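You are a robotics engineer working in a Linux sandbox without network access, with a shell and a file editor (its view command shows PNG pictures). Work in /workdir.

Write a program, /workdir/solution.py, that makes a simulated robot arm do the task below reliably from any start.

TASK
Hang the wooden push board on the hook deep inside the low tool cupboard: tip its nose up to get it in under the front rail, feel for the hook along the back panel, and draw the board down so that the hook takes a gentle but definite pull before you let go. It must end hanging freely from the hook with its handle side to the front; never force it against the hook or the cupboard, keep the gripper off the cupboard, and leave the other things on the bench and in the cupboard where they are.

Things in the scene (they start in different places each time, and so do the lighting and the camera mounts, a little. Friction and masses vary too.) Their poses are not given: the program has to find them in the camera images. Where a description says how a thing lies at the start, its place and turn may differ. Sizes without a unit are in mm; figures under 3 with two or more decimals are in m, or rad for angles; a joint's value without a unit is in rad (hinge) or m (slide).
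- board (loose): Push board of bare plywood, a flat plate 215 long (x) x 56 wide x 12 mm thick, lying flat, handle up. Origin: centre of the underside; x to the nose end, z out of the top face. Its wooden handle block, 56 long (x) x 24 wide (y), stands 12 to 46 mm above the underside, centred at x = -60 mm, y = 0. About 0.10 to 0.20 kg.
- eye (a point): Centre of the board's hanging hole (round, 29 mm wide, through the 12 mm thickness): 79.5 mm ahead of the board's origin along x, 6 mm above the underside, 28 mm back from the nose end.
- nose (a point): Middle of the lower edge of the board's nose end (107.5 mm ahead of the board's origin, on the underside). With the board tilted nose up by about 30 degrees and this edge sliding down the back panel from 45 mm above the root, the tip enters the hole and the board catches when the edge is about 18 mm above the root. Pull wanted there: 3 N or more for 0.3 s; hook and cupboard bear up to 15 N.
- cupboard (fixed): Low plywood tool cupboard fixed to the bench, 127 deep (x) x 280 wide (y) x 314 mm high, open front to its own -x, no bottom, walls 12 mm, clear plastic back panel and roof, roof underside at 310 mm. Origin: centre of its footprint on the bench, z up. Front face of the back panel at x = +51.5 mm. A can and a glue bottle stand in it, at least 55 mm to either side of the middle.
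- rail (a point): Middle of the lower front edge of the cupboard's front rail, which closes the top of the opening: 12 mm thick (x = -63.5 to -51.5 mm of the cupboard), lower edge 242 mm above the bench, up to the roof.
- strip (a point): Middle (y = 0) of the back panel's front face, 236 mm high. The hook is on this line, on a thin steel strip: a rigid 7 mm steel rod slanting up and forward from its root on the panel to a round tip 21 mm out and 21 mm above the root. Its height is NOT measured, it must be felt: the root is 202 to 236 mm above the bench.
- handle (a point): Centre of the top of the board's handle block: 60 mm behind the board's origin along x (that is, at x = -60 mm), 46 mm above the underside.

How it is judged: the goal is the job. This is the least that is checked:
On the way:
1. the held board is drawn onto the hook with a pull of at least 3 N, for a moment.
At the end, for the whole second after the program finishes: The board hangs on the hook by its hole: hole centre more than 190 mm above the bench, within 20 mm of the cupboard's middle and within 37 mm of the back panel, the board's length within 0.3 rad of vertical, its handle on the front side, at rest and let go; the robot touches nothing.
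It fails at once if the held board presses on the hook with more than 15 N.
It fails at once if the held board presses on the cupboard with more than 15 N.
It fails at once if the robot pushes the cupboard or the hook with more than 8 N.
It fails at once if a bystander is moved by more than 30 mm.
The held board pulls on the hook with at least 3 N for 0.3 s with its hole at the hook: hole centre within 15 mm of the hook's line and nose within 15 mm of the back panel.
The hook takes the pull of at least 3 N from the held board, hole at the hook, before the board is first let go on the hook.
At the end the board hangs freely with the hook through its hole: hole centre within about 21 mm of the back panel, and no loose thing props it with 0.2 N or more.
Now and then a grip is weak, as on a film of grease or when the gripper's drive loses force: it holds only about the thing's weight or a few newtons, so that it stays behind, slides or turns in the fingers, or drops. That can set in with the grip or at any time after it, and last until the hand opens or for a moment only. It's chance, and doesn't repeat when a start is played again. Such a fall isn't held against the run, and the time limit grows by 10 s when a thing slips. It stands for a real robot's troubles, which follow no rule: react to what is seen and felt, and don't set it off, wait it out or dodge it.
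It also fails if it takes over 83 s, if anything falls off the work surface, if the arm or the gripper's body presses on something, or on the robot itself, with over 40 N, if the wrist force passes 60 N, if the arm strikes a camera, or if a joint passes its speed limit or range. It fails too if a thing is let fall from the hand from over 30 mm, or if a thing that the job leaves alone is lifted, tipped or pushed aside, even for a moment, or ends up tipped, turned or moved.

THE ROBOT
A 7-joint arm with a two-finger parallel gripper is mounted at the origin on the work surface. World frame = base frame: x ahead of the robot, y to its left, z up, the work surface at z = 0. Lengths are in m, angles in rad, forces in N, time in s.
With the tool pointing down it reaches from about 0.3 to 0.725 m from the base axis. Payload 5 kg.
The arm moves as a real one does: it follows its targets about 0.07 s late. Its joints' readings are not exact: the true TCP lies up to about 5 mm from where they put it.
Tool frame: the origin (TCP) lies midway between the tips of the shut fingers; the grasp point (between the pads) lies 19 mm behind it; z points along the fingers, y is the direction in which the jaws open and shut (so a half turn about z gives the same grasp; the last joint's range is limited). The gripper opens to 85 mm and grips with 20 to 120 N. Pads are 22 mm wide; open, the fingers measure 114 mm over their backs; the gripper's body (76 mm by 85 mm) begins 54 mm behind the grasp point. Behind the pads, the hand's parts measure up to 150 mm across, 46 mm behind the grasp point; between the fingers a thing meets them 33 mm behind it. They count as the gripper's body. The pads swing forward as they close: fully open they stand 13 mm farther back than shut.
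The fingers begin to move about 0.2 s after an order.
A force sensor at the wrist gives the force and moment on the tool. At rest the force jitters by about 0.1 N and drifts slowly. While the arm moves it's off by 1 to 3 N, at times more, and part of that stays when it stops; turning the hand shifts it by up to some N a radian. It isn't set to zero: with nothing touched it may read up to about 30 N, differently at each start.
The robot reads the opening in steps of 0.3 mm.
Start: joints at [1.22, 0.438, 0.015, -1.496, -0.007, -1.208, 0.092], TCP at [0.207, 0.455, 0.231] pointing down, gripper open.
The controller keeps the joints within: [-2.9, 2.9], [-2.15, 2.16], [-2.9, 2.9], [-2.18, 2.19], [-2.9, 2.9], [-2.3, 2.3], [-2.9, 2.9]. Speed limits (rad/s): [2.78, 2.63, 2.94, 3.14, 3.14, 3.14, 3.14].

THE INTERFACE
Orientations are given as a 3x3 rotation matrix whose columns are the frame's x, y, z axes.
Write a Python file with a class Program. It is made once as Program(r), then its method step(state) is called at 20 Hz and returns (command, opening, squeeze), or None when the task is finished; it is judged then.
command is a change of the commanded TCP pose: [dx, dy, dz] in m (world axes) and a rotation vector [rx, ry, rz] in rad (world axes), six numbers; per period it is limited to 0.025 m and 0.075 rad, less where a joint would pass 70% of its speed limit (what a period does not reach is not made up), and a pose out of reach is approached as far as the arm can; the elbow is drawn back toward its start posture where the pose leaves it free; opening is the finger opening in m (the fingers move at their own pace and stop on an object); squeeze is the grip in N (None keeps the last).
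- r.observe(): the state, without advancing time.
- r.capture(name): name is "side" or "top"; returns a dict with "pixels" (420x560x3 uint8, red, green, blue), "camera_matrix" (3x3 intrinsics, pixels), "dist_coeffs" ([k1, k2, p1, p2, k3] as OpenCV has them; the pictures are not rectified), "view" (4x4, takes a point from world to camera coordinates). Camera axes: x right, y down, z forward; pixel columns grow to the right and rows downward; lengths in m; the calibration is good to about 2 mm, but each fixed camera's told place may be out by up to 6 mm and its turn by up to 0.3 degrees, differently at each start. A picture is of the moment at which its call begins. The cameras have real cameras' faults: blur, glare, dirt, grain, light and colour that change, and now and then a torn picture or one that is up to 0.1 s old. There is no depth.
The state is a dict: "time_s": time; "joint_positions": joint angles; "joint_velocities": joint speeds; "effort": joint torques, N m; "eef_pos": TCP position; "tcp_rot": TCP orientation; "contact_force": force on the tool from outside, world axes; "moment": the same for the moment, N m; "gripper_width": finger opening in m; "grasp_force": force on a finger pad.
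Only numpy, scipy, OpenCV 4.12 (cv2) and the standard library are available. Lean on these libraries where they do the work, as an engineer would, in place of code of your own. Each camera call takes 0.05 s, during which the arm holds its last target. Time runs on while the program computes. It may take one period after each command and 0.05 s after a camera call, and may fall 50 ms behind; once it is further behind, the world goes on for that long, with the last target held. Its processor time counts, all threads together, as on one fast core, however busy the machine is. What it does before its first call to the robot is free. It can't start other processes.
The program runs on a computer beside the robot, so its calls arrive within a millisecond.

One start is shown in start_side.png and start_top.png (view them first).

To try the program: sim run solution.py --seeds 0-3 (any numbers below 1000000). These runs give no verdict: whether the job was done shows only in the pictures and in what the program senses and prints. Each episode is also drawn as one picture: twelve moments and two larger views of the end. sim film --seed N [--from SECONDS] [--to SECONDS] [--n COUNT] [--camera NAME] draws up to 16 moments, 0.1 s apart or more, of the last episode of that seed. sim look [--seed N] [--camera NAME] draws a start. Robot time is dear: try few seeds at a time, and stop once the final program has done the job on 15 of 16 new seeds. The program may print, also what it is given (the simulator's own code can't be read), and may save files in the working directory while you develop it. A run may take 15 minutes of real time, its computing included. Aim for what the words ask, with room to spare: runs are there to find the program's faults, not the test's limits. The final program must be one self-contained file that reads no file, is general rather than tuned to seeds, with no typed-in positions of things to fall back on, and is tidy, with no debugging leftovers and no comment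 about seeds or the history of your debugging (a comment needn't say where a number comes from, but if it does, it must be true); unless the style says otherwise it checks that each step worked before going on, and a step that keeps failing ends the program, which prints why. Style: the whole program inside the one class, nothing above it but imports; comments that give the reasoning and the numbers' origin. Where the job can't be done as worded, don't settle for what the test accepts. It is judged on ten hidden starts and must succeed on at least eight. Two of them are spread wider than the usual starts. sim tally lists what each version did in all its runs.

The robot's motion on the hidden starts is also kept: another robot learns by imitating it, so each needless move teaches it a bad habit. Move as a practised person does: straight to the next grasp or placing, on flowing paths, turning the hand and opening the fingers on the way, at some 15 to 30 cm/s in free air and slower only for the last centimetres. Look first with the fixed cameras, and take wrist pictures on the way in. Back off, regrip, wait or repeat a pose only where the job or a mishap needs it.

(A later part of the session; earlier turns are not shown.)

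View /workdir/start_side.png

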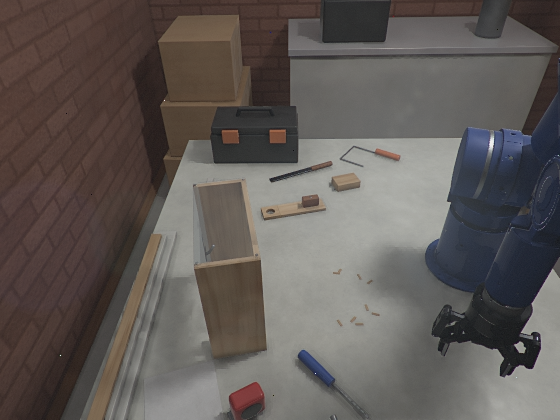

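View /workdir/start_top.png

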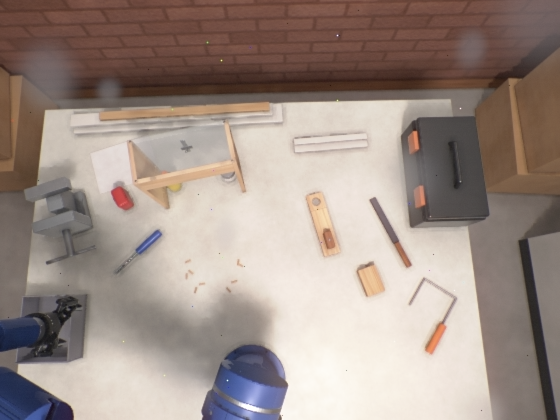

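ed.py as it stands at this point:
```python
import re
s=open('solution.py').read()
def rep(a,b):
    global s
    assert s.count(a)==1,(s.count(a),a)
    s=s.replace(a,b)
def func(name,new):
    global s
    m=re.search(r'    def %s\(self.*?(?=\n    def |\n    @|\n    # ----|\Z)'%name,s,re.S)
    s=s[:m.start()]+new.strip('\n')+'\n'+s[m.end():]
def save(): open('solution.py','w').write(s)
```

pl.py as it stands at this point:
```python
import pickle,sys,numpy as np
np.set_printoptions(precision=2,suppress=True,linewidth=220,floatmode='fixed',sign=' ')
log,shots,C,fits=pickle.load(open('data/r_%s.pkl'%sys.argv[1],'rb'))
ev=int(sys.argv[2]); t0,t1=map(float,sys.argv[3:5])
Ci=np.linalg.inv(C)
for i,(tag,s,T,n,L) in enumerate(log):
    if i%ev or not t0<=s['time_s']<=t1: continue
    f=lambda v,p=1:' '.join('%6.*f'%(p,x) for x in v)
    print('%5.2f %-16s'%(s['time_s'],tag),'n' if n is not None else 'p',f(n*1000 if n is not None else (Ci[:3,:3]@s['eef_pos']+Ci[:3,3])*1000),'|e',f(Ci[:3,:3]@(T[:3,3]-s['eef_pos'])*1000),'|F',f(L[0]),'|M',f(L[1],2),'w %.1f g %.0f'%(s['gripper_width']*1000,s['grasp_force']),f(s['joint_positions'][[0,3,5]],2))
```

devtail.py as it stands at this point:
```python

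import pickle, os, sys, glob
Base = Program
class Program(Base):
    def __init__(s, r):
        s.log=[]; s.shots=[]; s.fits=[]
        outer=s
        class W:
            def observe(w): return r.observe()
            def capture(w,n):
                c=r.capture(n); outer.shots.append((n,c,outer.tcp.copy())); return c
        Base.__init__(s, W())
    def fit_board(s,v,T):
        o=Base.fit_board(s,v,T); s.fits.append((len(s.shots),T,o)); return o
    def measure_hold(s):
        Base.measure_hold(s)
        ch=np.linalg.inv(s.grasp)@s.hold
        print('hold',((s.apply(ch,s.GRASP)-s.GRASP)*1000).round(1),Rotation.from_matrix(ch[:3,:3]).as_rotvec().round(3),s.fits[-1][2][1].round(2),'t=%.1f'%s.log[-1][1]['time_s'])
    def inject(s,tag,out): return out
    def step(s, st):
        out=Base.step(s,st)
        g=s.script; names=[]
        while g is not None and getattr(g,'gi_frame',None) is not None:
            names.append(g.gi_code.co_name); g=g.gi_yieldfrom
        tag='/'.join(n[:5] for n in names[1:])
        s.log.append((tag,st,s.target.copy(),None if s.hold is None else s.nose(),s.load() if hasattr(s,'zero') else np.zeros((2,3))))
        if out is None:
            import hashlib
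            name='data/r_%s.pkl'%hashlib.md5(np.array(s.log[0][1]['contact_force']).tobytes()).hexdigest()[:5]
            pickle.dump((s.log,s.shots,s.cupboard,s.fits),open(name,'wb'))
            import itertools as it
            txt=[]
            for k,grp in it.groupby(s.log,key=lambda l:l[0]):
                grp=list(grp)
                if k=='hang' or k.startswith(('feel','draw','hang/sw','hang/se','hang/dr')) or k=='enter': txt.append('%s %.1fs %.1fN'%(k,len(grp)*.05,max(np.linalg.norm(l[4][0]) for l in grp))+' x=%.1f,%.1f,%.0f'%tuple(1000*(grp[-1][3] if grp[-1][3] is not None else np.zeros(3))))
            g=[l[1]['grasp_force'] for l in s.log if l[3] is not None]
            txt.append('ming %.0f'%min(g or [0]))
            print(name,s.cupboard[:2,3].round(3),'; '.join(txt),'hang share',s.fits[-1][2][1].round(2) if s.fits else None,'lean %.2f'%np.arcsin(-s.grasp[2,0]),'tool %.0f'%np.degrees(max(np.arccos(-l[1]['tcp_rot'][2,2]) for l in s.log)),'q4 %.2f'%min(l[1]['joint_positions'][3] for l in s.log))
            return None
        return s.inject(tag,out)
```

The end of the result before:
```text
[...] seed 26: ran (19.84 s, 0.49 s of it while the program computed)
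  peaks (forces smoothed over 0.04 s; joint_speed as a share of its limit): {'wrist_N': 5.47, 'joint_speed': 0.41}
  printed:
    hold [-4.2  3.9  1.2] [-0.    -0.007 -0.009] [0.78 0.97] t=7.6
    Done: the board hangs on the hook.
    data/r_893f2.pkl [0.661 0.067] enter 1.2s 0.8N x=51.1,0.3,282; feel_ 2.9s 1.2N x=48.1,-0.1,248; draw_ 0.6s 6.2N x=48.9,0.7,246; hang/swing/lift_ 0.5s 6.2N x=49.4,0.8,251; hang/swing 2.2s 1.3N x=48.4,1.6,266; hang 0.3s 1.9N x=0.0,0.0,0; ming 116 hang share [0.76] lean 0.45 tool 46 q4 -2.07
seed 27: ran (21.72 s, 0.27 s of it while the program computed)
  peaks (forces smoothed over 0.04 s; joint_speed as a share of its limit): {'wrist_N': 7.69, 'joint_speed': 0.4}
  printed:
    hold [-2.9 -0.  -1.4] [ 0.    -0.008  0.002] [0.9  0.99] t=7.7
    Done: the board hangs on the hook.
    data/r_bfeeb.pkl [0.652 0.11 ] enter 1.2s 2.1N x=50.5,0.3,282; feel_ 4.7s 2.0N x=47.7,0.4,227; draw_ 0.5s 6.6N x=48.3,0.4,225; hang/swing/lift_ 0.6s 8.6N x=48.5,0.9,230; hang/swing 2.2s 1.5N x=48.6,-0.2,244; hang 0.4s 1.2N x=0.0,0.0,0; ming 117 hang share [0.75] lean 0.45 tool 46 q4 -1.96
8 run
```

```bash
cd /workdir; ls -t pics | head -3; sim tally | tail -2; sim film --seed 24 --from 7 --to 17.5 --n 12 --camera side
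```

```text
film_36_27.png
film_36_26.png
film_36_25.png
version 7, dev.py: 8 runs, on seeds 20-27; peak wrist force 8 N, highest fall 5 mm, largest shift of a thing to be left alone 0 mm
The program as it stands hasn't run.
picture: /workdir/pics/part_0_24.png
```

View /workdir/pics/film_36_27.png

View /workdir/pics/part_0_24.png

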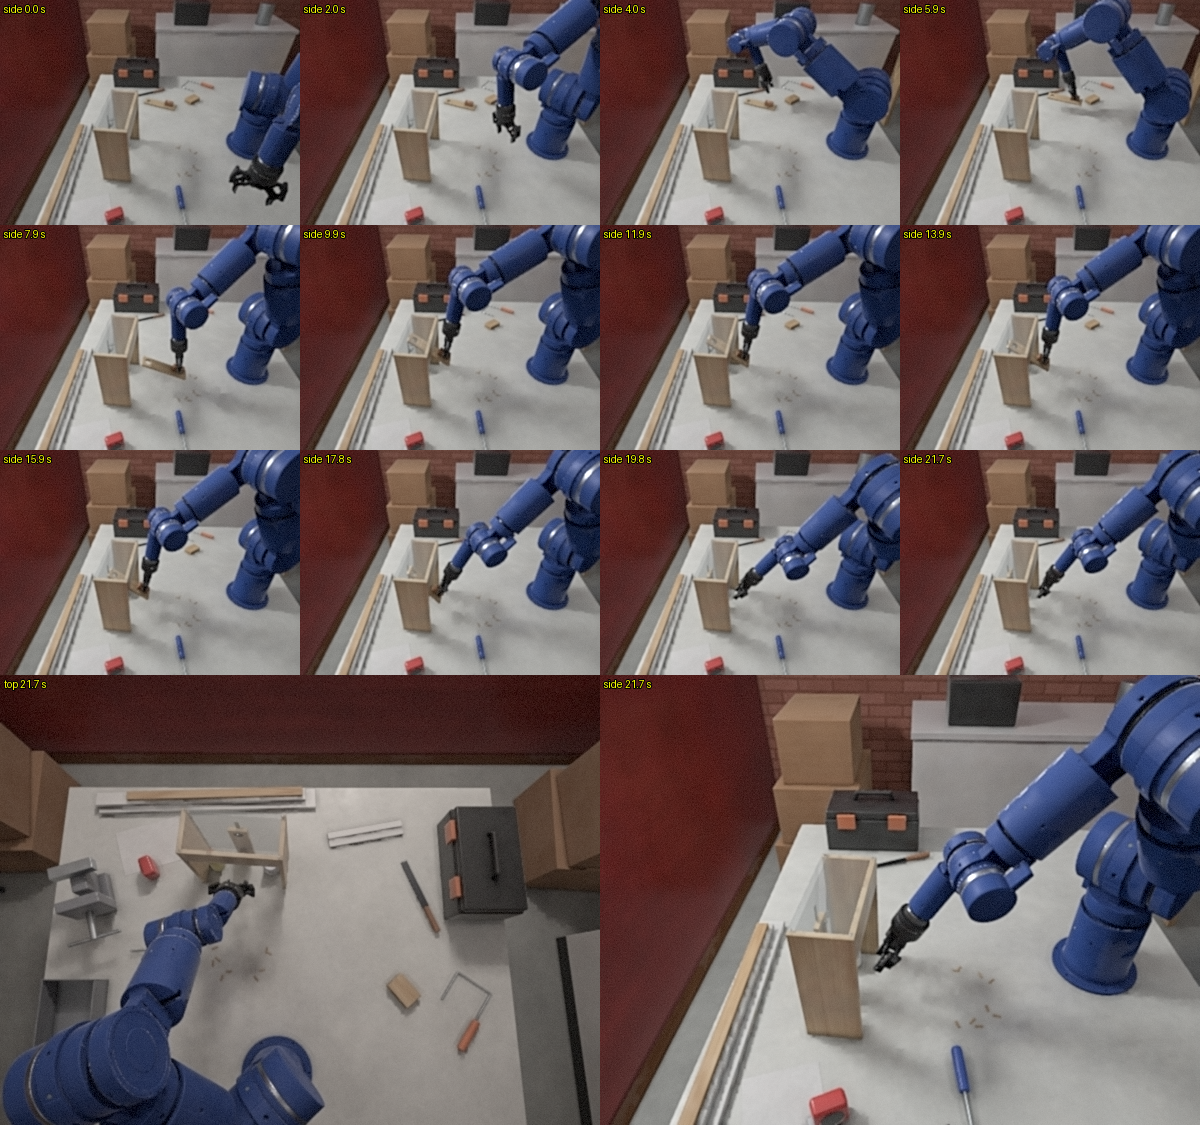

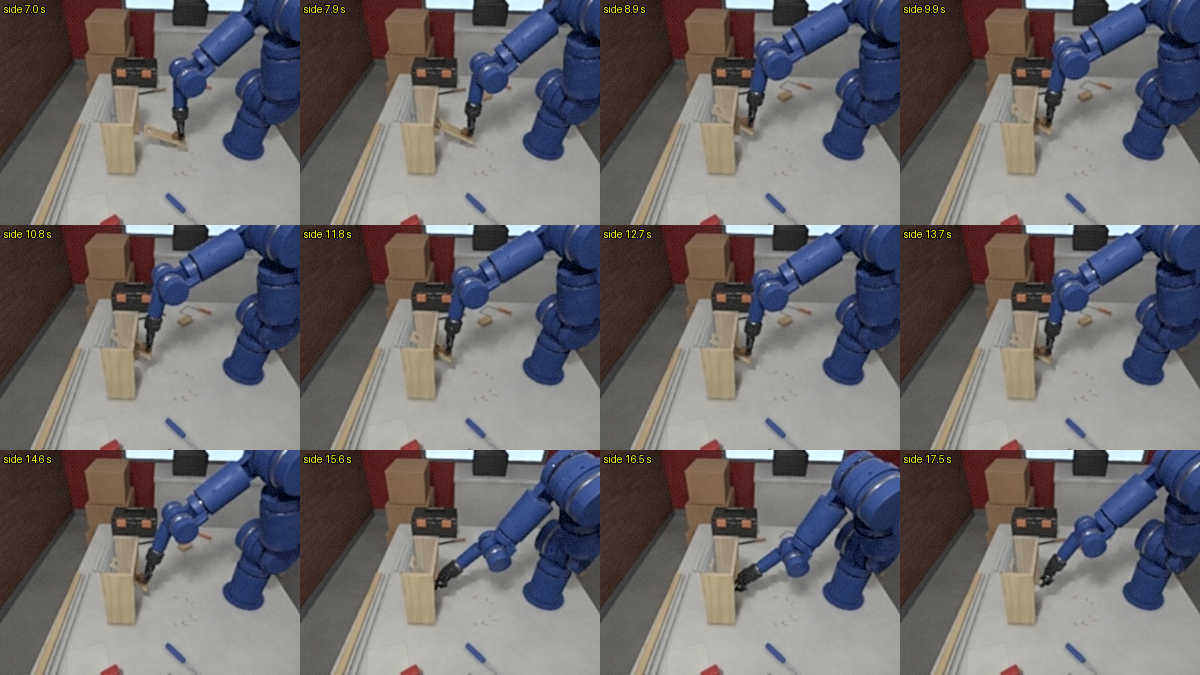

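```bash
cd /workdir; cat > mk.sh <<'E'
# usage: mk.sh phase nsteps kind
cat solution.py devtail.py > dev.py
cat >> dev.py <<X

def inject(s,tag,out):
    if not hasattr(s,'n'): s.n=0; s.on=None; s.op=$4
    if tag.startswith('$1'): s.n+=1
    if s.n==$2 and s.on is None: s.on=0
    if s.on is not None and s.on>=0:
        s.on+=1
        if out[1]>0.03 or s.on>$3: s.on=-1; return out
        return out[0],s.op,out[2]
    return out
Program.inject=inject
X
E
sh mk.sh carry 22 6 0.032; sim run dev.py --seeds 20; sh mk.sh carry 8 999 0.0238; sim run dev.py --seeds 21
```

```text
seed 20: stopped at 13.21 s: the program stopped with an error, or used up its computing time (13.21 s, 0.46 s of it while the program computed)
  peaks (forces smoothed over 0.04 s; joint_speed as a share of its limit): {'wrist_N': 48.09, 'joint_speed': 0.39}
  printed:
    Traceback (most recent call last):
      File "/workdir/dev.py", line 101, in run
        yield from self.carry(board)
      File "/workdir/dev.py", line 162, in carry
        raise self.Mishap("the board met something on its way to the cupboard")
    program.Program.Mishap: the board met something on its way to the cupboard
    
    During handling of the above exception, another exception occurred:
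    
    Traceback (most recent call last):
      File "/workdir/dev.py", line 725, in step
        out=Base.step(s,st)
      File "/workdir/dev.py", line 74, in step
        goal = next(self.script, None)
      File "/workdir/dev.py", line 112, in run
        yield from self.recover()
      File "/workdir/dev.py", line 318, in recover
        yield from self.back_out()
      File "/workdir/dev.py", line 346, in back_out
        path = [self.nose_at(*self.UNDER_RAIL)] * (x > self.UNDER_RAIL[0]) + [self.nose_at(*self.FRONT)]
               ~~~~~~~~~~~~~~~~~~~~~~~~~~~~~~~~~^~~~~~~~~~~~~~~~~~~~~~~~~~
    TypeError: can't multiply sequence by non-int of type 'numpy.bool'
    Mishap: the board has left the fingers
    Mishap: the board met something on its way to the cupboard
    hold [ 1.1 11.9  7.8] [-0.    -0.005 -0.003] [0.46 0.24] t=12.9
seed 20 drawn, picture: /workdir/pics/film_37_20.png
1 run
seed 21: ran (21.96 s, 0.26 s of it while the program computed)
  peaks (forces smoothed over 0.04 s; joint_speed as a share of its limit): {'wrist_N': 8.7, 'joint_speed': 0.42}
  printed:
    hold [ 0.   4.5 -1.8] [-0.    -0.002 -0.018] [0.88 0.84] t=7.9
    Done: the board hangs on the hook.
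    data/r_ba51e.pkl [0.645 0.198] enter 1.2s 0.8N x=50.9,-0.2,282; feel_ 3.5s 0.7N x=47.8,0.3,241; draw_ 1.4s 9.2N x=48.4,0.4,239; hang/swing/lift_ 1.0s 9.6N x=48.2,-0.0,240; hang/swing 2.2s 6.6N x=46.3,-1.3,254; hang 0.3s 1.8N x=0.0,0.0,0; ming 17 hang share [0.86] lean 0.45 tool 46 q4 -1.90
seed 21 drawn, picture: /workdir/pics/film_38_21.png
1 run
```

```bash
cd /workdir; sim film --seed 20 --from 5.5 --to 13.2 --n 16 --camera side; sim film --seed 20 --from 5.5 --to 13.2 --n 16 --camera top
```

```text
picture: /workdir/pics/part_1_20.png
picture: /workdir/pics/part_2_20.png
```

View /workdir/pics/part_1_20.png

View /workdir/pics/part_2_20.png

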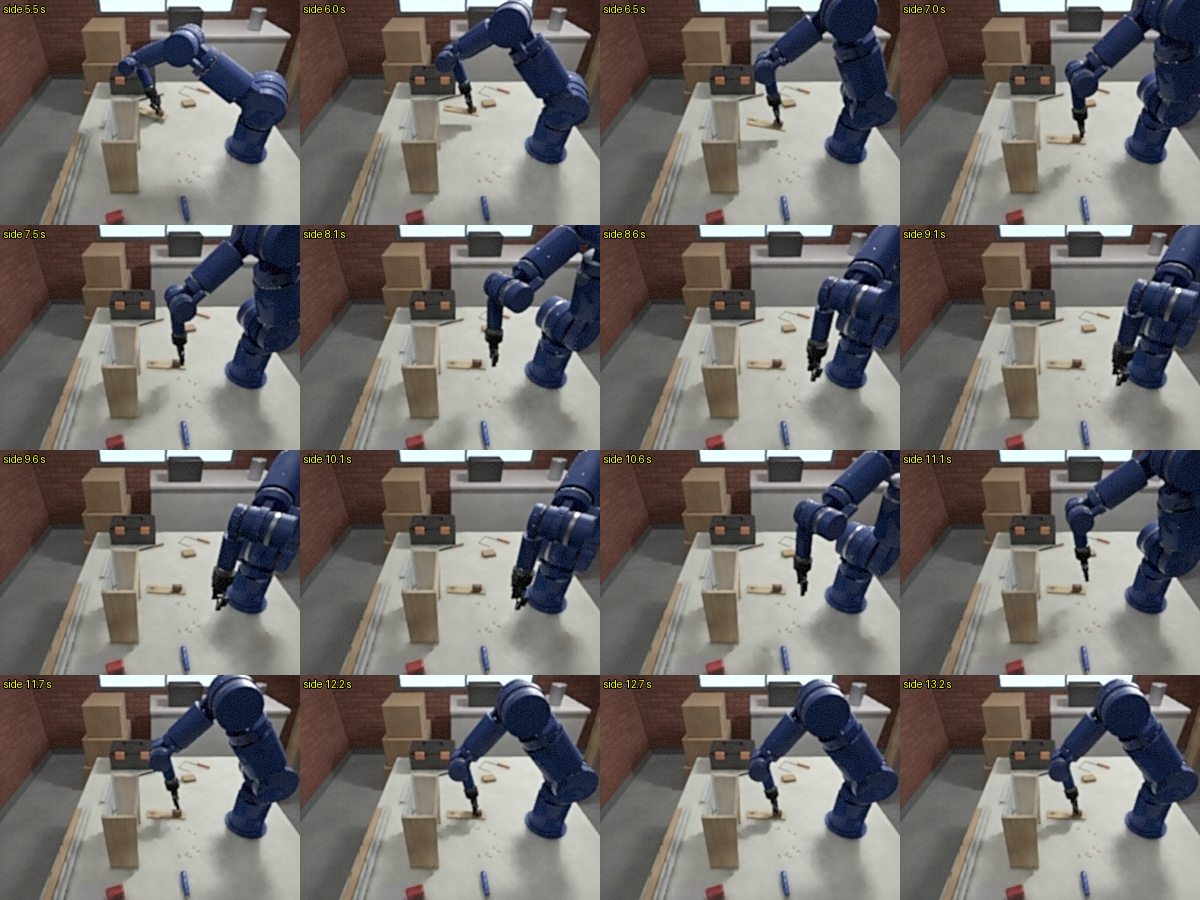

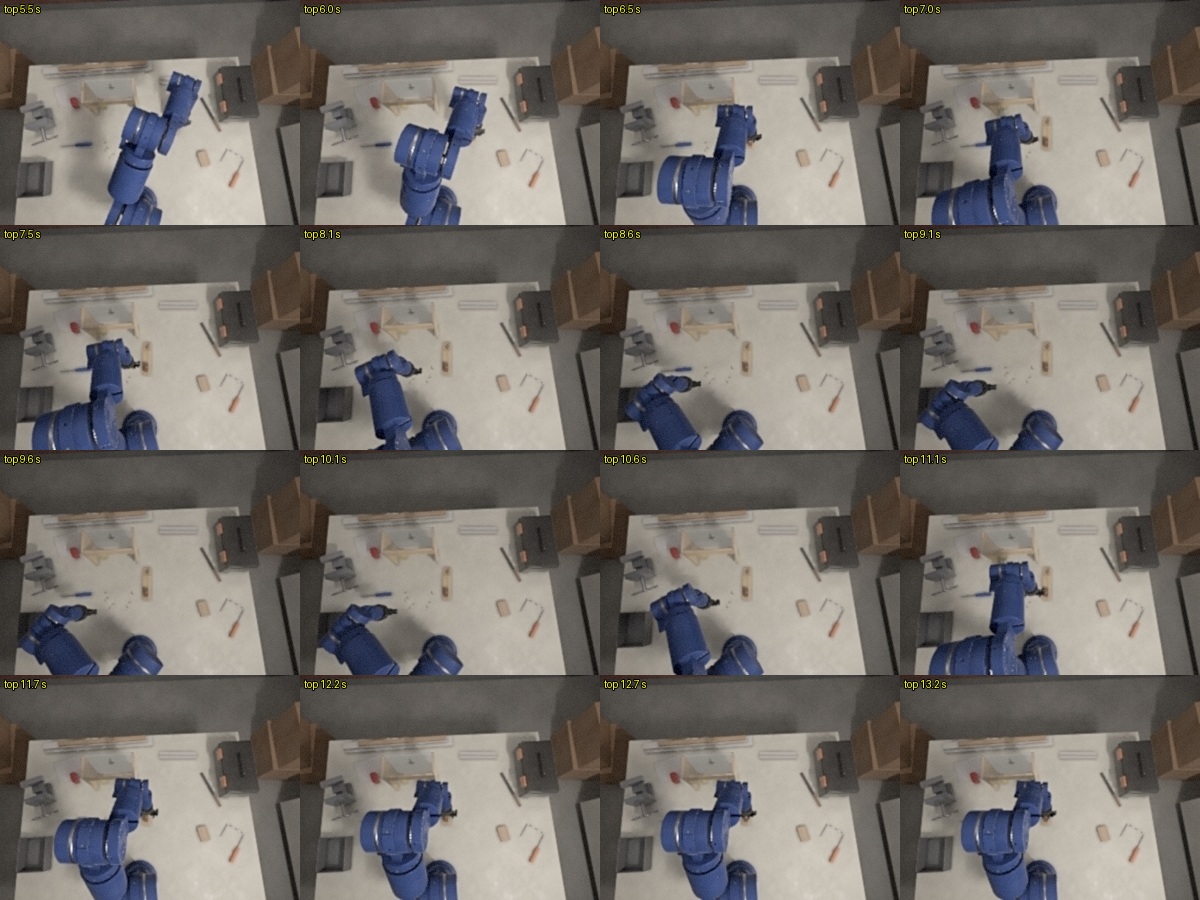

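```bash
cd /workdir; cat > p5.py <<'E'
from ed import *
rep('''            path = [self.nose_at(*self.UNDER_RAIL)] * (x > self.UNDER_RAIL[0]) + [self.nose_at(*self.FRONT)]
''','''            path = [self.nose_at(*self.FRONT)]
            if x > self.UNDER_RAIL[0]:
                path.insert(0, self.nose_at(*self.UNDER_RAIL))
''')
save()
s=open('devtail.py').read()
s=s.replace("        out=Base.step(s,st)\n","""        try: out=Base.step(s,st)
        except Exception:
            import traceback; traceback.print_exc(); out=None
""")
s=s.replace("'lean %.2f'%np.arcsin(-s.grasp[2,0]),","'lean %.2f'%np.arcsin(-s.grasp[2,0]) if s.grasp is not None else '',")
s=s.replace("    def inject(","""    def find_board(s,v):
        T=Base.find_board(s,v); print('board',T[:2,3].round(3),round(np.arctan2(T[1,0],T[0,0]),2)); return T
    def inject(""")
s=s.replace("s.load() if hasattr(s,'zero') else np.zeros((2,3))","s.load() if hasattr(s,'zero') else (s.wrench-[s.log[0][1]['contact_force'],s.log[0][1]['moment']] if s.log else np.zeros((2,3)))")
open('devtail.py','w').write(s)
E
python3 p5.py; sh mk.sh carry 22 6 0.032; sim run dev.py --seeds 20;  python3 pl.py b4544 2 6.4 13.5 | cut -c1-170
```

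```text
seed 20: stopped at 12.54 s: the force at the wrist passed 60 N (12.54 s, 0.36 s of it while the program computed)
  peaks (forces smoothed over 0.04 s; joint_speed as a share of its limit): {'wrist_N': 61.68, 'joint_speed': 0.39}
  printed:
    board [ 0.512 -0.291] -0.43
    Mishap: the board has left the fingers
    board [ 0.431 -0.055] -0.02
seed 20 drawn, picture: /workdir/pics/film_39_20.png
1 run
 6.46 carry/glide      n  -95.1 -237.4  125.2 |e   -0.9   32.8   -0.7 |F    0.0    0.0    0.0 |M   0.00   0.00   0.00 w 21.6 g 117  -0.13  -1.79  -1.07
 6.56 carry/glide      n  -96.7 -209.2  130.1 |e    0.0   33.7   -0.9 |F    0.0    0.0    0.0 |M   0.00   0.00   0.00 w 21.6 g 117  -0.07  -1.83  -1.04
 6.66 carry/glide      n  -97.8 -182.1  135.1 |e    0.9   35.3   -1.2 |F    0.0    0.0    0.0 |M   0.00   0.00   0.00 w 21.6 g 117  -0.01  -1.87  -1.02
 6.76 carry/glide      n  -98.4 -155.8  140.0 |e    1.5   37.2   -1.5 |F    0.0    0.0    0.0 |M   0.00   0.00   0.00 w 21.6 g 117   0.06  -1.89  -1.00
 6.86 carry/glide      n  -98.1 -127.7  144.6 |e    1.5   36.9   -1.6 |F    0.0    0.0    0.0 |M   0.00   0.00   0.00 w 21.6 g 117   0.12  -1.91  -0.98
 6.96 carry/glide      n  -97.5  -98.9  149.0 |e    1.2   33.0   -1.7 |F    0.0    0.0    0.0 |M   0.00   0.00   0.00 w 21.6 g 117   0.18  -1.92  -0.96
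 7.06 carry/glide      n  -96.8  -72.7  153.0 |e    0.9   27.9   -2.0 |F    0.0    0.0    0.0 |M   0.00   0.00   0.00 w 21.6 g 117   0.24  -1.93  -0.94
 7.16 carry/glide      n  -96.2  -51.1  156.2 |e    0.6   23.3   -2.1 |F    0.0    0.0    0.0 |M   0.00   0.00   0.00 w 21.6 g 117   0.29  -1.93  -0.93
 7.26 carry/glide      n  -96.7  -34.1  157.9 |e    1.6   19.4   -1.7 |F    0.0    0.0    0.0 |M   0.00   0.00   0.00 w 21.6 g 117   0.33  -1.93  -0.93
 7.36 carry/glide      n  -98.1  -21.2  158.5 |e    3.2   15.9   -1.1 |F    0.0    0.0    0.0 |M   0.00   0.00   0.00 w 21.6 g 117   0.36  -1.93  -0.92
 7.46 carry/glide      n  -98.0  -10.7  159.9 |e    3.3   10.3   -1.1 |F    0.0    0.0    0.0 |M   0.00   0.00   0.00 w 21.6 g 117   0.39  -1.93  -0.91
 7.56 carry/settl      n  -95.8   -1.8  162.7 |e    0.7    2.2   -2.4 |F    0.0    0.0    0.0 |M   0.00   0.00   0.00 w 21.6 g 117   0.40  -1.92  -0.91
 7.66 enter/glide      n  -97.2    2.7  159.0 |e    0.9   -1.9   -2.7 |F    0.0    0.0    0.0 |M   0.00   0.00   0.00 w 21.6 g 117   0.41  -1.92  -0.91
 8.06 enter/glide      n  -96.2    2.1  159.4 |e    6.8   -0.4    1.4 |F    0.0    0.0    0.0 |M   0.00   0.00   0.00 w 21.6 g 117   0.41  -1.92  -0.91
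 8.16 enter/glide      n  -92.0    2.7  162.0 |e   13.1   -1.6    4.7 |F    0.0    0.0    0.0 |M   0.00   0.00   0.00 w 21.6 g 117   0.42  -1.92  -0.89
 8.26 enter/glide      n  -83.7    1.7  168.2 |e   15.3   -0.7    7.5 |F    0.0    0.0    0.0 |M   0.00   0.00   0.00 w 21.6 g 117   0.43  -1.92  -0.87
 8.36 enter/glide      n  -73.6    1.2  178.7 |e   15.4   -0.1    7.5 |F    0.0    0.0    0.0 |M   0.00   0.00   0.00 w 21.6 g 117   0.44  -1.91  -0.84
 8.46 enter/glide      n  -62.3    1.6  191.2 |e   14.4   -0.7    6.1 |F    0.0    0.0    0.0 |M   0.00   0.00   0.00 w 21.6 g 117   0.45  -1.91  -0.82
 8.56 enter/glide      n  -51.4    1.8  202.5 |e   13.9   -1.0    5.6 |F    0.0    0.0    0.0 |M   0.00   0.00   0.00 w 21.6 g 117   0.45  -1.89  -0.81
 8.66 enter/glide      n  -40.7    1.4  212.4 |e   14.0   -0.8    6.2 |F    0.0    0.0    0.0 |M   0.00   0.00   0.00 w 21.6 g 117   0.45  -1.88  -0.80
 8.76 enter/glide      n  -29.8    1.4  222.8 |e   14.0   -0.9    6.4 |F    0.0    0.0    0.0 |M   0.00   0.00   0.00 w 21.6 g 117   0.45  -1.86  -0.80
 8.86 enter/glide      n  -18.2    3.4  234.4 |e   13.1   -2.8    5.7 |F    0.0    0.0    0.0 |M   0.00   0.00   0.00 w 21.6 g 117   0.45  -1.84  -0.80
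 8.96 enter/glide      n   -5.0    5.1  247.6 |e    9.0   -4.9    3.3 |F    0.0    0.0    0.0 |M   0.00   0.00   0.00 w 21.6 g 117   0.45  -1.81  -0.80
 9.06 enter/glide      n    4.9    2.8  256.1 |e    8.1   -3.0    2.5 |F    0.0    0.0    0.0 |M   0.00   0.00   0.00 w 21.6 g 117   0.44  -1.78  -0.81
 9.16 enter/glide      n   13.9   -0.8  261.6 |e    7.3    0.2    3.3 |F    0.0    0.0    0.0 |M   0.00   0.00   0.00 w 21.6 g 117   0.43  -1.75  -0.83
 9.26 enter/glide      n   21.7   -4.2  266.2 |e    6.4    3.1    3.8 |F    0.0    0.0    0.0 |M   0.00   0.00   0.00 w 21.6 g 117   0.42  -1.73  -0.85
 9.36 enter/glide      n   28.5   -4.1  270.8 |e    5.3    3.2    3.6 |F    0.0    0.0    0.0 |M   0.00   0.00   0.00 w 21.6 g 117   0.41  -1.70  -0.87
 9.46 enter/glide      n   34.0   -1.5  274.9 |e    4.1    1.0    2.8 |F    0.0    0.0    0.0 |M   0.00   0.00   0.00 w 21.6 g 117   0.40  -1.68  -0.88
 9.56 enter/glide      n   38.4   -0.0  278.2 |e    2.8   -0.1    1.9 |F    0.0    0.0    0.0 |M   0.00   0.00   0.00 w 21.6 g 117   0.40  -1.66  -0.90
 9.66 enter/glide      n   41.5   -0.1  280.6 |e    1.4   -0.0    0.8 |F    0.0    0.0    0.0 |M   0.00   0.00   0.00 w 21.6 g 117   0.39  -1.65  -0.91
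 9.76 enter            n   43.3   -0.3  281.8 |e    0.2    0.1   -0.5 |F    0.2    0.1   -0.0 |M  -0.00  -0.00   0.01 w 21.6 g 117   0.39  -1.64  -0.91
 9.86 enter            n   43.8   -0.1  281.9 |e    0.5    0.0   -0.6 |F    0.1   -0.1   -0.1 |M   0.01   0.02  -0.01 w 21.6 g 117   0.39  -1.64  -0.91
 9.96 enter            n   44.1    0.1  281.6 |e    0.9   -0.0   -0.5 |F   -0.1    0.2   -0.2 |M  -0.01   0.01  -0.00 w 21.6 g 117   0.39  -1.64  -0.91
10.06 enter            n   44.9    0.5  281.8 |e    0.8   -0.3   -0.6 |F    0.1    0.1   -0.1 |M   0.02   0.01   0.01 w 21.6 g 117   0.39  -1.63  -0.92
10.16 enter            n   45.8    0.2  281.9 |e    0.6   -0.1   -0.6 |F   -0.4    0.2   -0.5 |M   0.01   0.00   0.00 w 21.6 g 117   0.39  -1.63  -0.92
10.26 enter            n   46.6   -0.2  281.8 |e    0.5    0.3   -0.6 |F    0.2   -0.1   -0.1 |M  -0.00  -0.01   0.00 w 21.6 g 117   0.39  -1.63  -0.92
10.36 enter            n   47.3   -0.3  281.9 |e    0.4    0.4   -0.6 |F   -0.1   -0.1    0.2 |M  -0.01  -0.00  -0.00 w 21.6 g 117   0.39  -1.63  -0.92
10.46 enter            n   48.1   -0.4  281.9 |e    0.4    0.5   -0.6 |F   -0.0    0.1    0.3 |M  -0.00  -0.00   0.00 w 21.6 g 117   0.39  -1.62  -0.92
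10.56 enter            n   48.8   -0.0  281.9 |e    0.4    0.2   -0.6 |F    0.1    0.1   -0.0 |M  -0.01  -0.00   0.00 w 21.6 g 117   0.39  -1.62  -0.92
10.66 enter            n   49.4    0.7  281.8 |e    0.4   -0.4   -0.6 |F    0.1    0.5   -0.0 |M   0.01  -0.00  -0.00 w 21.6 g 117   0.39  -1.62  -0.92
10.76 enter            n   50.1    0.7  281.8 |e    0.4   -0.4   -0.6 |F   -0.0    0.0    0.1 |M   0.00   0.01  -0.00 w 21.6 g 117   0.39  -1.62  -0.92
10.86 enter            n   50.9    0.5  281.8 |e    0.4   -0.2   -0.6 |F   -0.3   -0.1    0.1 |M  -0.00   0.01  -0.01 w 21.6 g 117   0.38  -1.62  -0.92
10.96 feel_            n   51.2    0.3  281.6 |e   -3.3    0.0   -1.1 |F   -1.6    0.3   -0.5 |M   0.03   0.17   0.10 w 21.6 g 117   0.38  -1.61  -0.92
11.06 feel_            n   50.4    0.3  280.6 |e   -2.3   -0.1   -1.6 |F   -0.3   -0.1   -0.0 |M   0.00  -0.01  -0.00 w 21.6 g 117   0.38  -1.62  -0.92
11.16 feel_            n   48.4   -0.4  278.0 |e    0.1    0.6   -0.9 |F   -0.4   -0.0    0.1 |M  -0.03   0.07  -0.00 w 21.6 g 117   0.38  -1.62  -0.92
11.26 feel_            n   48.3    0.5  277.4 |e   -0.1   -0.3   -1.1 |F    0.0    0.1    0.3 |M  -0.01  -0.01  -0.00 w 21.6 g 117   0.38  -1.62  -0.92
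11.36 feel_            n   48.2    2.2  277.0 |e   -0.1   -1.7   -1.6 |F   -0.1    0.2    0.2 |M   0.01  -0.00   0.01 w 21.6 g 117   0.39  -1.63  -0.91
11.46 feel_            n   48.1    2.3  276.8 |e   -0.2   -1.8   -2.3 |F    0.3   -0.1   -0.1 |M   0.01   0.01   0.00 w 21.6 g 117   0.39  -1.63  -0.91
11.56 feel_            n   48.2    1.2  276.8 |e   -0.4   -0.9   -3.2 |F    0.3   -0.3    0.2 |M  -0.01   0.00  -0.00 w 21.6 g 117   0.39  -1.63  -0.90
11.66 feel_            n   48.3    0.5  276.6 |e   -0.6   -0.6   -4.0 |F    0.2    0.3    0.4 |M   0.00  -0.00   0.00 w 21.6 g 117   0.39  -1.63  -0.90
11.76 feel_            n   48.3    0.6  275.2 |e   -0.6   -0.7   -3.7 |F    0.0    0.0   -0.1 |M  -0.00   0.00  -0.00 w 21.6 g 117   0.39  -1.64  -0.90
11.86 feel_            n   48.1    0.6  272.7 |e   -0.3   -0.6   -2.7 |F   -0.1    0.7   -0.2 |M  -0.00   0.00  -0.00 w 21.6 g 117   0.39  -1.64  -0.89
11.96 feel_            n   48.1    0.5  270.6 |e   -0.2   -0.4   -2.0 |F   -0.3   -0.0    0.1 |M  -0.01   0.00  -0.00 w 21.6 g 117   0.39  -1.64  -0.89
12.06 feel_            n   48.1    0.3  269.2 |e   -0.2   -0.3   -1.8 |F   -0.4   -0.2   -0.0 |M   0.00  -0.00  -0.00 w 21.6 g 117   0.39  -1.64  -0.89
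12.16 feel_            n   48.1    0.3  268.1 |e   -0.2   -0.3   -1.9 |F    0.2   -0.2   -0.1 |M  -0.00   0.01  -0.00 w 21.6 g 117   0.39  -1.64  -0.88
12.26 feel_            n   48.1    0.3  267.0 |e   -0.2   -0.3   -2.0 |F   -0.1   -0.2    0.0 |M  -0.01   0.00  -0.00 w 21.6 g 117   0.39  -1.64  -0.88
12.36 feel_            n   48.1    0.3  265.7 |e   -0.2   -0.3   -1.9 |F    0.1   -0.6   -0.0 |M   0.00   0.00   0.00 w 21.6 g 117   0.39  -1.65  -0.88
12.46 feel_            n   48.1    0.2  264.5 |e   -0.2   -0.3   -1.9 |F   -0.4    0.2   -0.1 |M   0.00   0.00  -0.01 w 21.6 g 117   0.39  -1.65  -0.87
12.56 feel_            n   48.1    0.2  263.3 |e   -0.2   -0.3   -1.9 |F   -0.3    0.1   -0.2 |M   0.00   0.00  -0.00 w 21.6 g 117   0.39  -1.65  -0.87
12.66 feel_            n   48.1    0.2  262.1 |e   -0.2   -0.3   -1.9 |F   -0.1   -0.0   -0.1 |M   0.00  -0.00   0.00 w 21.6 g 117   0.39  -1.65  -0.87
12.76 feel_            n   48.1    0.2  260.9 |e   -0.2   -0.3   -1.9 |F   -0.0    0.0   -0.2 |M   0.00   0.01  -0.00 w 21.6 g 117   0.39  -1.65  -0.86
12.86 feel_            n   48.1    0.2  259.7 |e   -0.2   -0.3   -1.9 |F   -0.0   -0.0   -0.1 |M   0.00   0.00   0.01 w 21.6 g 117   0.39  -1.65  -0.86
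12.96 feel_            n   48.1    0.1  258.5 |e   -0.2   -0.3   -1.9 |F    0.2    0.0    0.0 |M   0.01  -0.01  -0.00 w 21.6 g 117   0.40  -1.65  -0.86
13.06 feel_            n   48.1    0.1  257.2 |e   -0.2   -0.3   -1.9 |F    0.2    0.3    0.2 |M  -0.00   0.00  -0.00 w 21.6 g 117   0.40  -1.66  -0.85
13.16 feel_            n   48.1    0.1  256.1 |e   -0.2   -0.3   -1.9 |F   -0.2    0.2   -0.1 |M  -0.01   0.00  -0.00 w 21.6 g 117   0.40  -1.66  -0.85
13.26 feel_            n   48.1    0.1  254.9 |e   -0.2   -0.3   -1.9 |F    0.1    0.1    0.4 |M  -0.00   0.00  -0.00 w 21.6 g 117   0.40  -1.66  -0.85
13.36 feel_            n   48.1    0.2  253.7 |e   -0.2   -0.3   -1.9 |F   -0.2    0.2   -0.0 |M   0.00   0.00  -0.00 w 21.6 g 117   0.40  -1.66  -0.84
13.46 feel_            n   48.1    0.2  252.5 |e   -0.2   -0.3   -1.9 |F    0.2   -0.1    0.4 |M   0.00   0.00   0.00 w 21.6 g 117   0.40  -1.66  -0.84
```

```bash
cd /workdir; python3 - <<'E'
s=open('devtail.py').read()
s=s.replace("        if out is None:\n","        if np.linalg.norm(s.wrench[0]-s.log[0][1]['contact_force'])>22 and not hasattr(s,'force_ok'): print('big force'); out=None\n        if out is None:\n")
open('devtail.py','w').write(s)
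E
sh mk.sh carry 22 6 0.032; sim run dev.py --seeds 20;  python3 pl.py b4544 2 6.4 13.5 | cut -c1-170
```

```text
seed 20: ran (13.93 s, 0.43 s of it while the program computed)
  peaks (forces smoothed over 0.04 s; joint_speed as a share of its limit): {'wrist_N': 48.46, 'joint_speed': 0.39}
  printed:
    board [ 0.512 -0.291] -0.43
    Mishap: the board has left the fingers
    board [ 0.428 -0.064] -0.06
    big force
    data/r_b4544.pkl [0.63  0.129] ming 0 hang share [0.] lean 0.45 tool 26 q4 -1.96
seed 20 drawn, picture: /workdir/pics/film_40_20.png
1 run
 6.46 carry/glide      n  -96.7 -209.2  130.1 |e   -0.0   33.8   -0.9 |F    0.7   -1.3    0.2 |M  -0.02  -0.05   0.20 w 31.9 g 0  -0.07  -1.83  -1.04
 6.56 carry/glide      n  -97.8 -182.1  135.2 |e    0.8   35.3   -1.2 |F    0.4   -1.7   -1.6 |M  -0.01  -0.03   0.20 w 32.1 g 0  -0.01  -1.87  -1.02
 6.66 carry/glide      n  -98.4 -155.8  140.1 |e    1.4   37.2   -1.5 |F    0.6    0.5    0.1 |M  -0.03  -0.02   0.20 w 32.1 g 0   0.06  -1.89  -1.00
 6.76 carry/glide      n  -98.1 -127.7  144.7 |e    1.4   37.0   -1.6 |F    0.2    0.8   -0.1 |M  -0.02  -0.02   0.20 w 18.6 g 0   0.12  -1.91  -0.98
 6.86 recov            p -273.8  -97.7  122.4 |e    0.4    9.5   -2.8 |F    0.8    1.5    0.8 |M   0.14  -0.02   0.17 w 3.6 g 0   0.18  -1.92  -0.96
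 6.96 recov            p -273.8  -85.9  123.0 |e    0.4   -2.4   -3.4 |F   -0.1    0.9   -0.0 |M   0.06   0.00   0.18 w 0.0 g 0   0.21  -1.93  -0.95
 7.06 recov            p -273.5  -85.9  122.8 |e    0.1   -2.4   -3.2 |F    0.9   -0.4    0.7 |M  -0.02  -0.02   0.19 w 5.8 g 0   0.21  -1.93  -0.95
 7.16 recov            p -273.9  -86.8  121.9 |e    0.6   -1.4   -2.3 |F    1.0   -0.1    0.3 |M  -0.01  -0.01   0.19 w 20.8 g 0   0.20  -1.93  -0.95
 7.26 recov            p -275.0  -89.0  120.7 |e    1.7    0.7   -1.1 |F    0.7   -0.2   -0.0 |M  -0.04  -0.00   0.20 w 35.7 g 0   0.20  -1.92  -0.95
 7.36 recov/glide      p -274.3  -90.4  120.2 |e    1.7    2.3    4.6 |F    0.4   -0.3   -0.4 |M  -0.04  -0.01   0.20 w 49.3 g 0   0.20  -1.92  -0.95
 7.46 recov/glide      p -271.6  -89.9  121.7 |e   -0.4    4.3   15.0 |F    1.7    0.3   -0.3 |M  -0.02  -0.09   0.19 w 49.9 g 0   0.21  -1.92  -0.95
 7.56 recov/glide      p -273.1  -87.9  130.0 |e   -0.8   11.1   23.5 |F    0.9   -1.1   -1.4 |M  -0.05  -0.03   0.20 w 49.9 g 0   0.21  -1.90  -0.99
 7.66 recov/glide      p -273.1  -81.0  145.8 |e   -7.4   22.3   25.2 |F    2.4   -0.8   -1.0 |M  -0.09  -0.06   0.20 w 49.9 g 0   0.23  -1.89  -1.03
 7.76 recov/glide      p -276.5  -65.7  164.5 |e  -13.6   29.3   19.6 |F    1.1   -1.2    0.2 |M  -0.08  -0.00   0.21 w 49.9 g 0   0.27  -1.88  -1.06
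 7.86 recov/glide      p -281.0  -43.1  182.2 |e  -19.8   30.2   11.6 |F    1.6    1.2    0.3 |M  -0.02  -0.04   0.20 w 49.9 g 0   0.34  -1.89  -1.07
 7.96 recov/glide      p -291.8  -19.7  193.6 |e  -20.3   30.9    7.6 |F    0.4    0.9    0.8 |M  -0.05   0.02   0.20 w 49.9 g 0   0.41  -1.90  -1.08
 8.06 recov/glide      p -304.7    5.9  201.1 |e  -19.0   29.6    6.0 |F    1.1    0.9    0.7 |M  -0.03   0.02   0.19 w 49.9 g 0   0.48  -1.92  -1.08
 8.16 recov/glide      p -318.0   30.9  207.1 |e  -16.4   26.7    4.3 |F    1.6    0.8    1.0 |M  -0.02   0.04   0.19 w 49.9 g 0   0.54  -1.93  -1.08
 8.26 recov/glide      p -331.0   53.4  211.9 |e  -12.7   23.0    2.5 |F    0.1    0.4    0.0 |M  -0.00   0.06   0.18 w 49.9 g 0   0.61  -1.95  -1.08
 8.36 recov/glide      p -340.8   73.4  215.3 |e  -10.7   18.6    1.4 |F    0.3    0.9    0.7 |M   0.00   0.06   0.20 w 49.9 g 0   0.67  -1.95  -1.07
 8.46 recov/glide      p -348.9   89.8  217.5 |e   -8.8   14.7    0.7 |F    0.6   -0.2    0.4 |M   0.00   0.07   0.19 w 49.9 g 0   0.71  -1.95  -1.07
 8.56 recov/glide      p -355.4  102.7  218.9 |e   -6.8   10.9    0.4 |F    0.3    0.2   -0.5 |M   0.00   0.07   0.19 w 49.9 g 0   0.75  -1.95  -1.06
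 8.66 recov/glide      p -360.8  111.9  219.4 |e   -4.3    7.4    0.5 |F    0.6    0.6   -0.2 |M   0.00   0.08   0.19 w 49.9 g 0   0.78  -1.95  -1.06
 8.76 recov/settl      p -364.1  117.7  219.7 |e   -1.7    2.9    0.3 |F    0.3   -0.3    0.4 |M  -0.00   0.07   0.19 w 49.9 g 0   0.80  -1.95  -1.06
 8.86 pick/glide       p -366.2  121.2  219.8 |e    0.9   -2.2   -0.2 |F    0.0   -0.2    0.4 |M  -0.01   0.07   0.19 w 49.9 g 0   0.82  -1.95  -1.06
10.03 pick/glide       p -365.4  120.2  220.6 |e    2.5   -9.2   -2.9 |F    0.7    0.5    0.1 |M   0.00   0.09   0.19 w 49.9 g 0   0.82  -1.96  -1.06
10.13 pick/glide       p -362.9  114.7  220.5 |e    4.4  -17.9   -6.4 |F    0.2    0.9   -0.1 |M   0.03   0.09   0.19 w 49.9 g 0   0.82  -1.96  -1.06
10.23 pick/glide       p -359.0  101.9  218.9 |e    6.7  -25.8   -9.8 |F    0.3   -0.1    0.3 |M   0.02   0.08   0.20 w 63.2 g 0   0.80  -1.96  -1.06
10.33 pick/glide       p -352.5   82.7  214.8 |e    8.0  -31.9  -11.9 |F    1.1   -0.6    0.7 |M   0.01   0.07   0.19 w 70.1 g 0   0.76  -1.96  -1.06
10.43 pick/glide       p -343.8   57.9  208.6 |e    6.9  -32.6  -11.9 |F    0.7    0.2    1.6 |M  -0.01   0.03   0.19 w 70.1 g 0   0.70  -1.96  -1.06
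10.53 pick/glide       p -335.9   30.2  200.5 |e    6.8  -30.3  -10.0 |F    2.0   -0.8   -0.8 |M  -0.02  -0.00   0.19 w 70.1 g 0   0.64  -1.96  -1.06
10.63 pick/glide       p -329.9    3.1  193.2 |e    8.6  -28.6   -8.9 |F   -0.7    0.2   -0.3 |M  -0.04   0.03   0.19 w 70.1 g 0   0.57  -1.96  -1.07
10.73 pick/glide       p -321.8  -22.1  187.2 |e    8.1  -28.8   -9.1 |F    1.1   -0.6    0.7 |M  -0.02  -0.00   0.20 w 70.1 g 0   0.50  -1.94  -1.08
10.83 pick/glide       p -314.0  -47.6  181.0 |e    8.0  -28.7   -9.2 |F    0.7    0.5    0.2 |M  -0.02  -0.01   0.19 w 70.1 g 0   0.43  -1.92  -1.09
10.93 pick/glide       p -306.4  -73.2  174.8 |e    8.1  -28.5   -9.2 |F    0.8    0.3   -0.1 |M  -0.02  -0.02   0.20 w 70.1 g 0   0.35  -1.89  -1.10
11.03 pick/glide       p -298.8  -98.0  168.5 |e    8.3  -29.1   -9.1 |F    1.4   -1.1   -1.0 |M  -0.04  -0.02   0.19 w 70.1 g 0   0.28  -1.86  -1.12
11.13 pick/glide       p -291.4 -122.0  162.2 |e    8.6  -30.5   -9.0 |F   -0.0    0.9   -1.1 |M   0.01  -0.05   0.19 w 70.1 g 0   0.21  -1.82  -1.14
11.23 pick/glide       p -283.9 -149.0  156.3 |e    8.8  -28.9   -9.3 |F    0.3    0.4    0.2 |M  -0.02  -0.06   0.19 w 70.1 g 0   0.14  -1.78  -1.16
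11.33 pick/glide       p -276.6 -176.7  150.4 |e    4.0   -9.2  -26.5 |F   -0.6   -0.9    1.8 |M  -0.09  -0.01   0.21 w 70.1 g 0   0.08  -1.74  -1.18
11.43 pick/glide       p -270.8 -193.5  134.0 |e   -1.7    7.4  -35.5 |F    1.8   -3.2    0.8 |M  -0.14  -0.09   0.22 w 70.1 g 0   0.03  -1.72  -1.16
11.53 pick/glide       p -270.5 -194.0  107.5 |e   -2.0    7.9  -30.7 |F    1.0   -1.0   -0.2 |M  -0.00  -0.09   0.19 w 70.1 g 0   0.03  -1.74  -1.10
11.63 pick/glide       p -272.8 -191.9   84.5 |e    0.2    5.8  -25.9 |F    0.8   -0.2   -0.6 |M  -0.01  -0.06   0.19 w 70.1 g 0   0.03  -1.76  -1.04
11.73 pick/glide       p -271.9 -191.2   66.0 |e   -0.6    5.1  -21.8 |F    0.6   -0.4   -0.5 |M  -0.01  -0.08   0.20 w 70.1 g 0   0.02  -1.78  -1.00
11.83 pick/glide       p -271.5 -191.3   51.0 |e   -1.0    5.2  -17.4 |F    0.8    0.9   -0.9 |M  -0.02  -0.08   0.20 w 70.1 g 0   0.02  -1.78  -0.96
11.93 pick/glide       p -271.7 -191.0   39.3 |e   -0.9    4.8  -12.4 |F    0.7    0.6   -1.0 |M  -0.03  -0.08   0.19 w 70.1 g 0   0.01  -1.79  -0.93
12.03 pick/glide       p -271.9 -189.0   30.4 |e   -0.7    2.9   -5.4 |F    0.8   -0.7   -0.1 |M  -0.02  -0.09   0.20 w 70.1 g 0   0.01  -1.79  -0.92
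12.13 pick             p -272.6 -187.2   26.0 |e    0.0    1.1   -1.0 |F    1.1   -0.2   -0.6 |M  -0.02  -0.08   0.20 w 70.1 g 0   0.01  -1.80  -0.91
12.23 pick             p -272.6 -186.4   25.5 |e    0.0    0.3   -0.5 |F    0.7   -0.3   -0.1 |M  -0.02  -0.08   0.19 w 70.1 g 0   0.01  -1.80  -0.91
12.33 pick             p -272.8 -186.0   25.2 |e    0.2   -0.1   -0.2 |F    0.6   -0.5   -0.1 |M  -0.03  -0.08   0.21 w 64.3 g 0   0.00  -1.80  -0.91
12.43 pick             p -273.1 -185.2   24.8 |e    0.5   -0.9    0.2 |F    0.5   -0.1   -0.2 |M  -0.03  -0.08   0.19 w 49.6 g 0   0.00  -1.80  -0.91
12.53 pick             p -273.3 -184.8   24.5 |e    0.7   -1.3    0.5 |F    0.7   -0.0   -0.5 |M  -0.02  -0.08   0.19 w 34.3 g 0   0.00  -1.80  -0.91
12.63 pick             p -273.4 -185.4   24.6 |e    0.8   -0.8    0.4 |F   -2.5    9.6   72.2 |M   1.92   4.31  -0.56 w 21.9 g 115  -0.00  -1.80  -0.91
```

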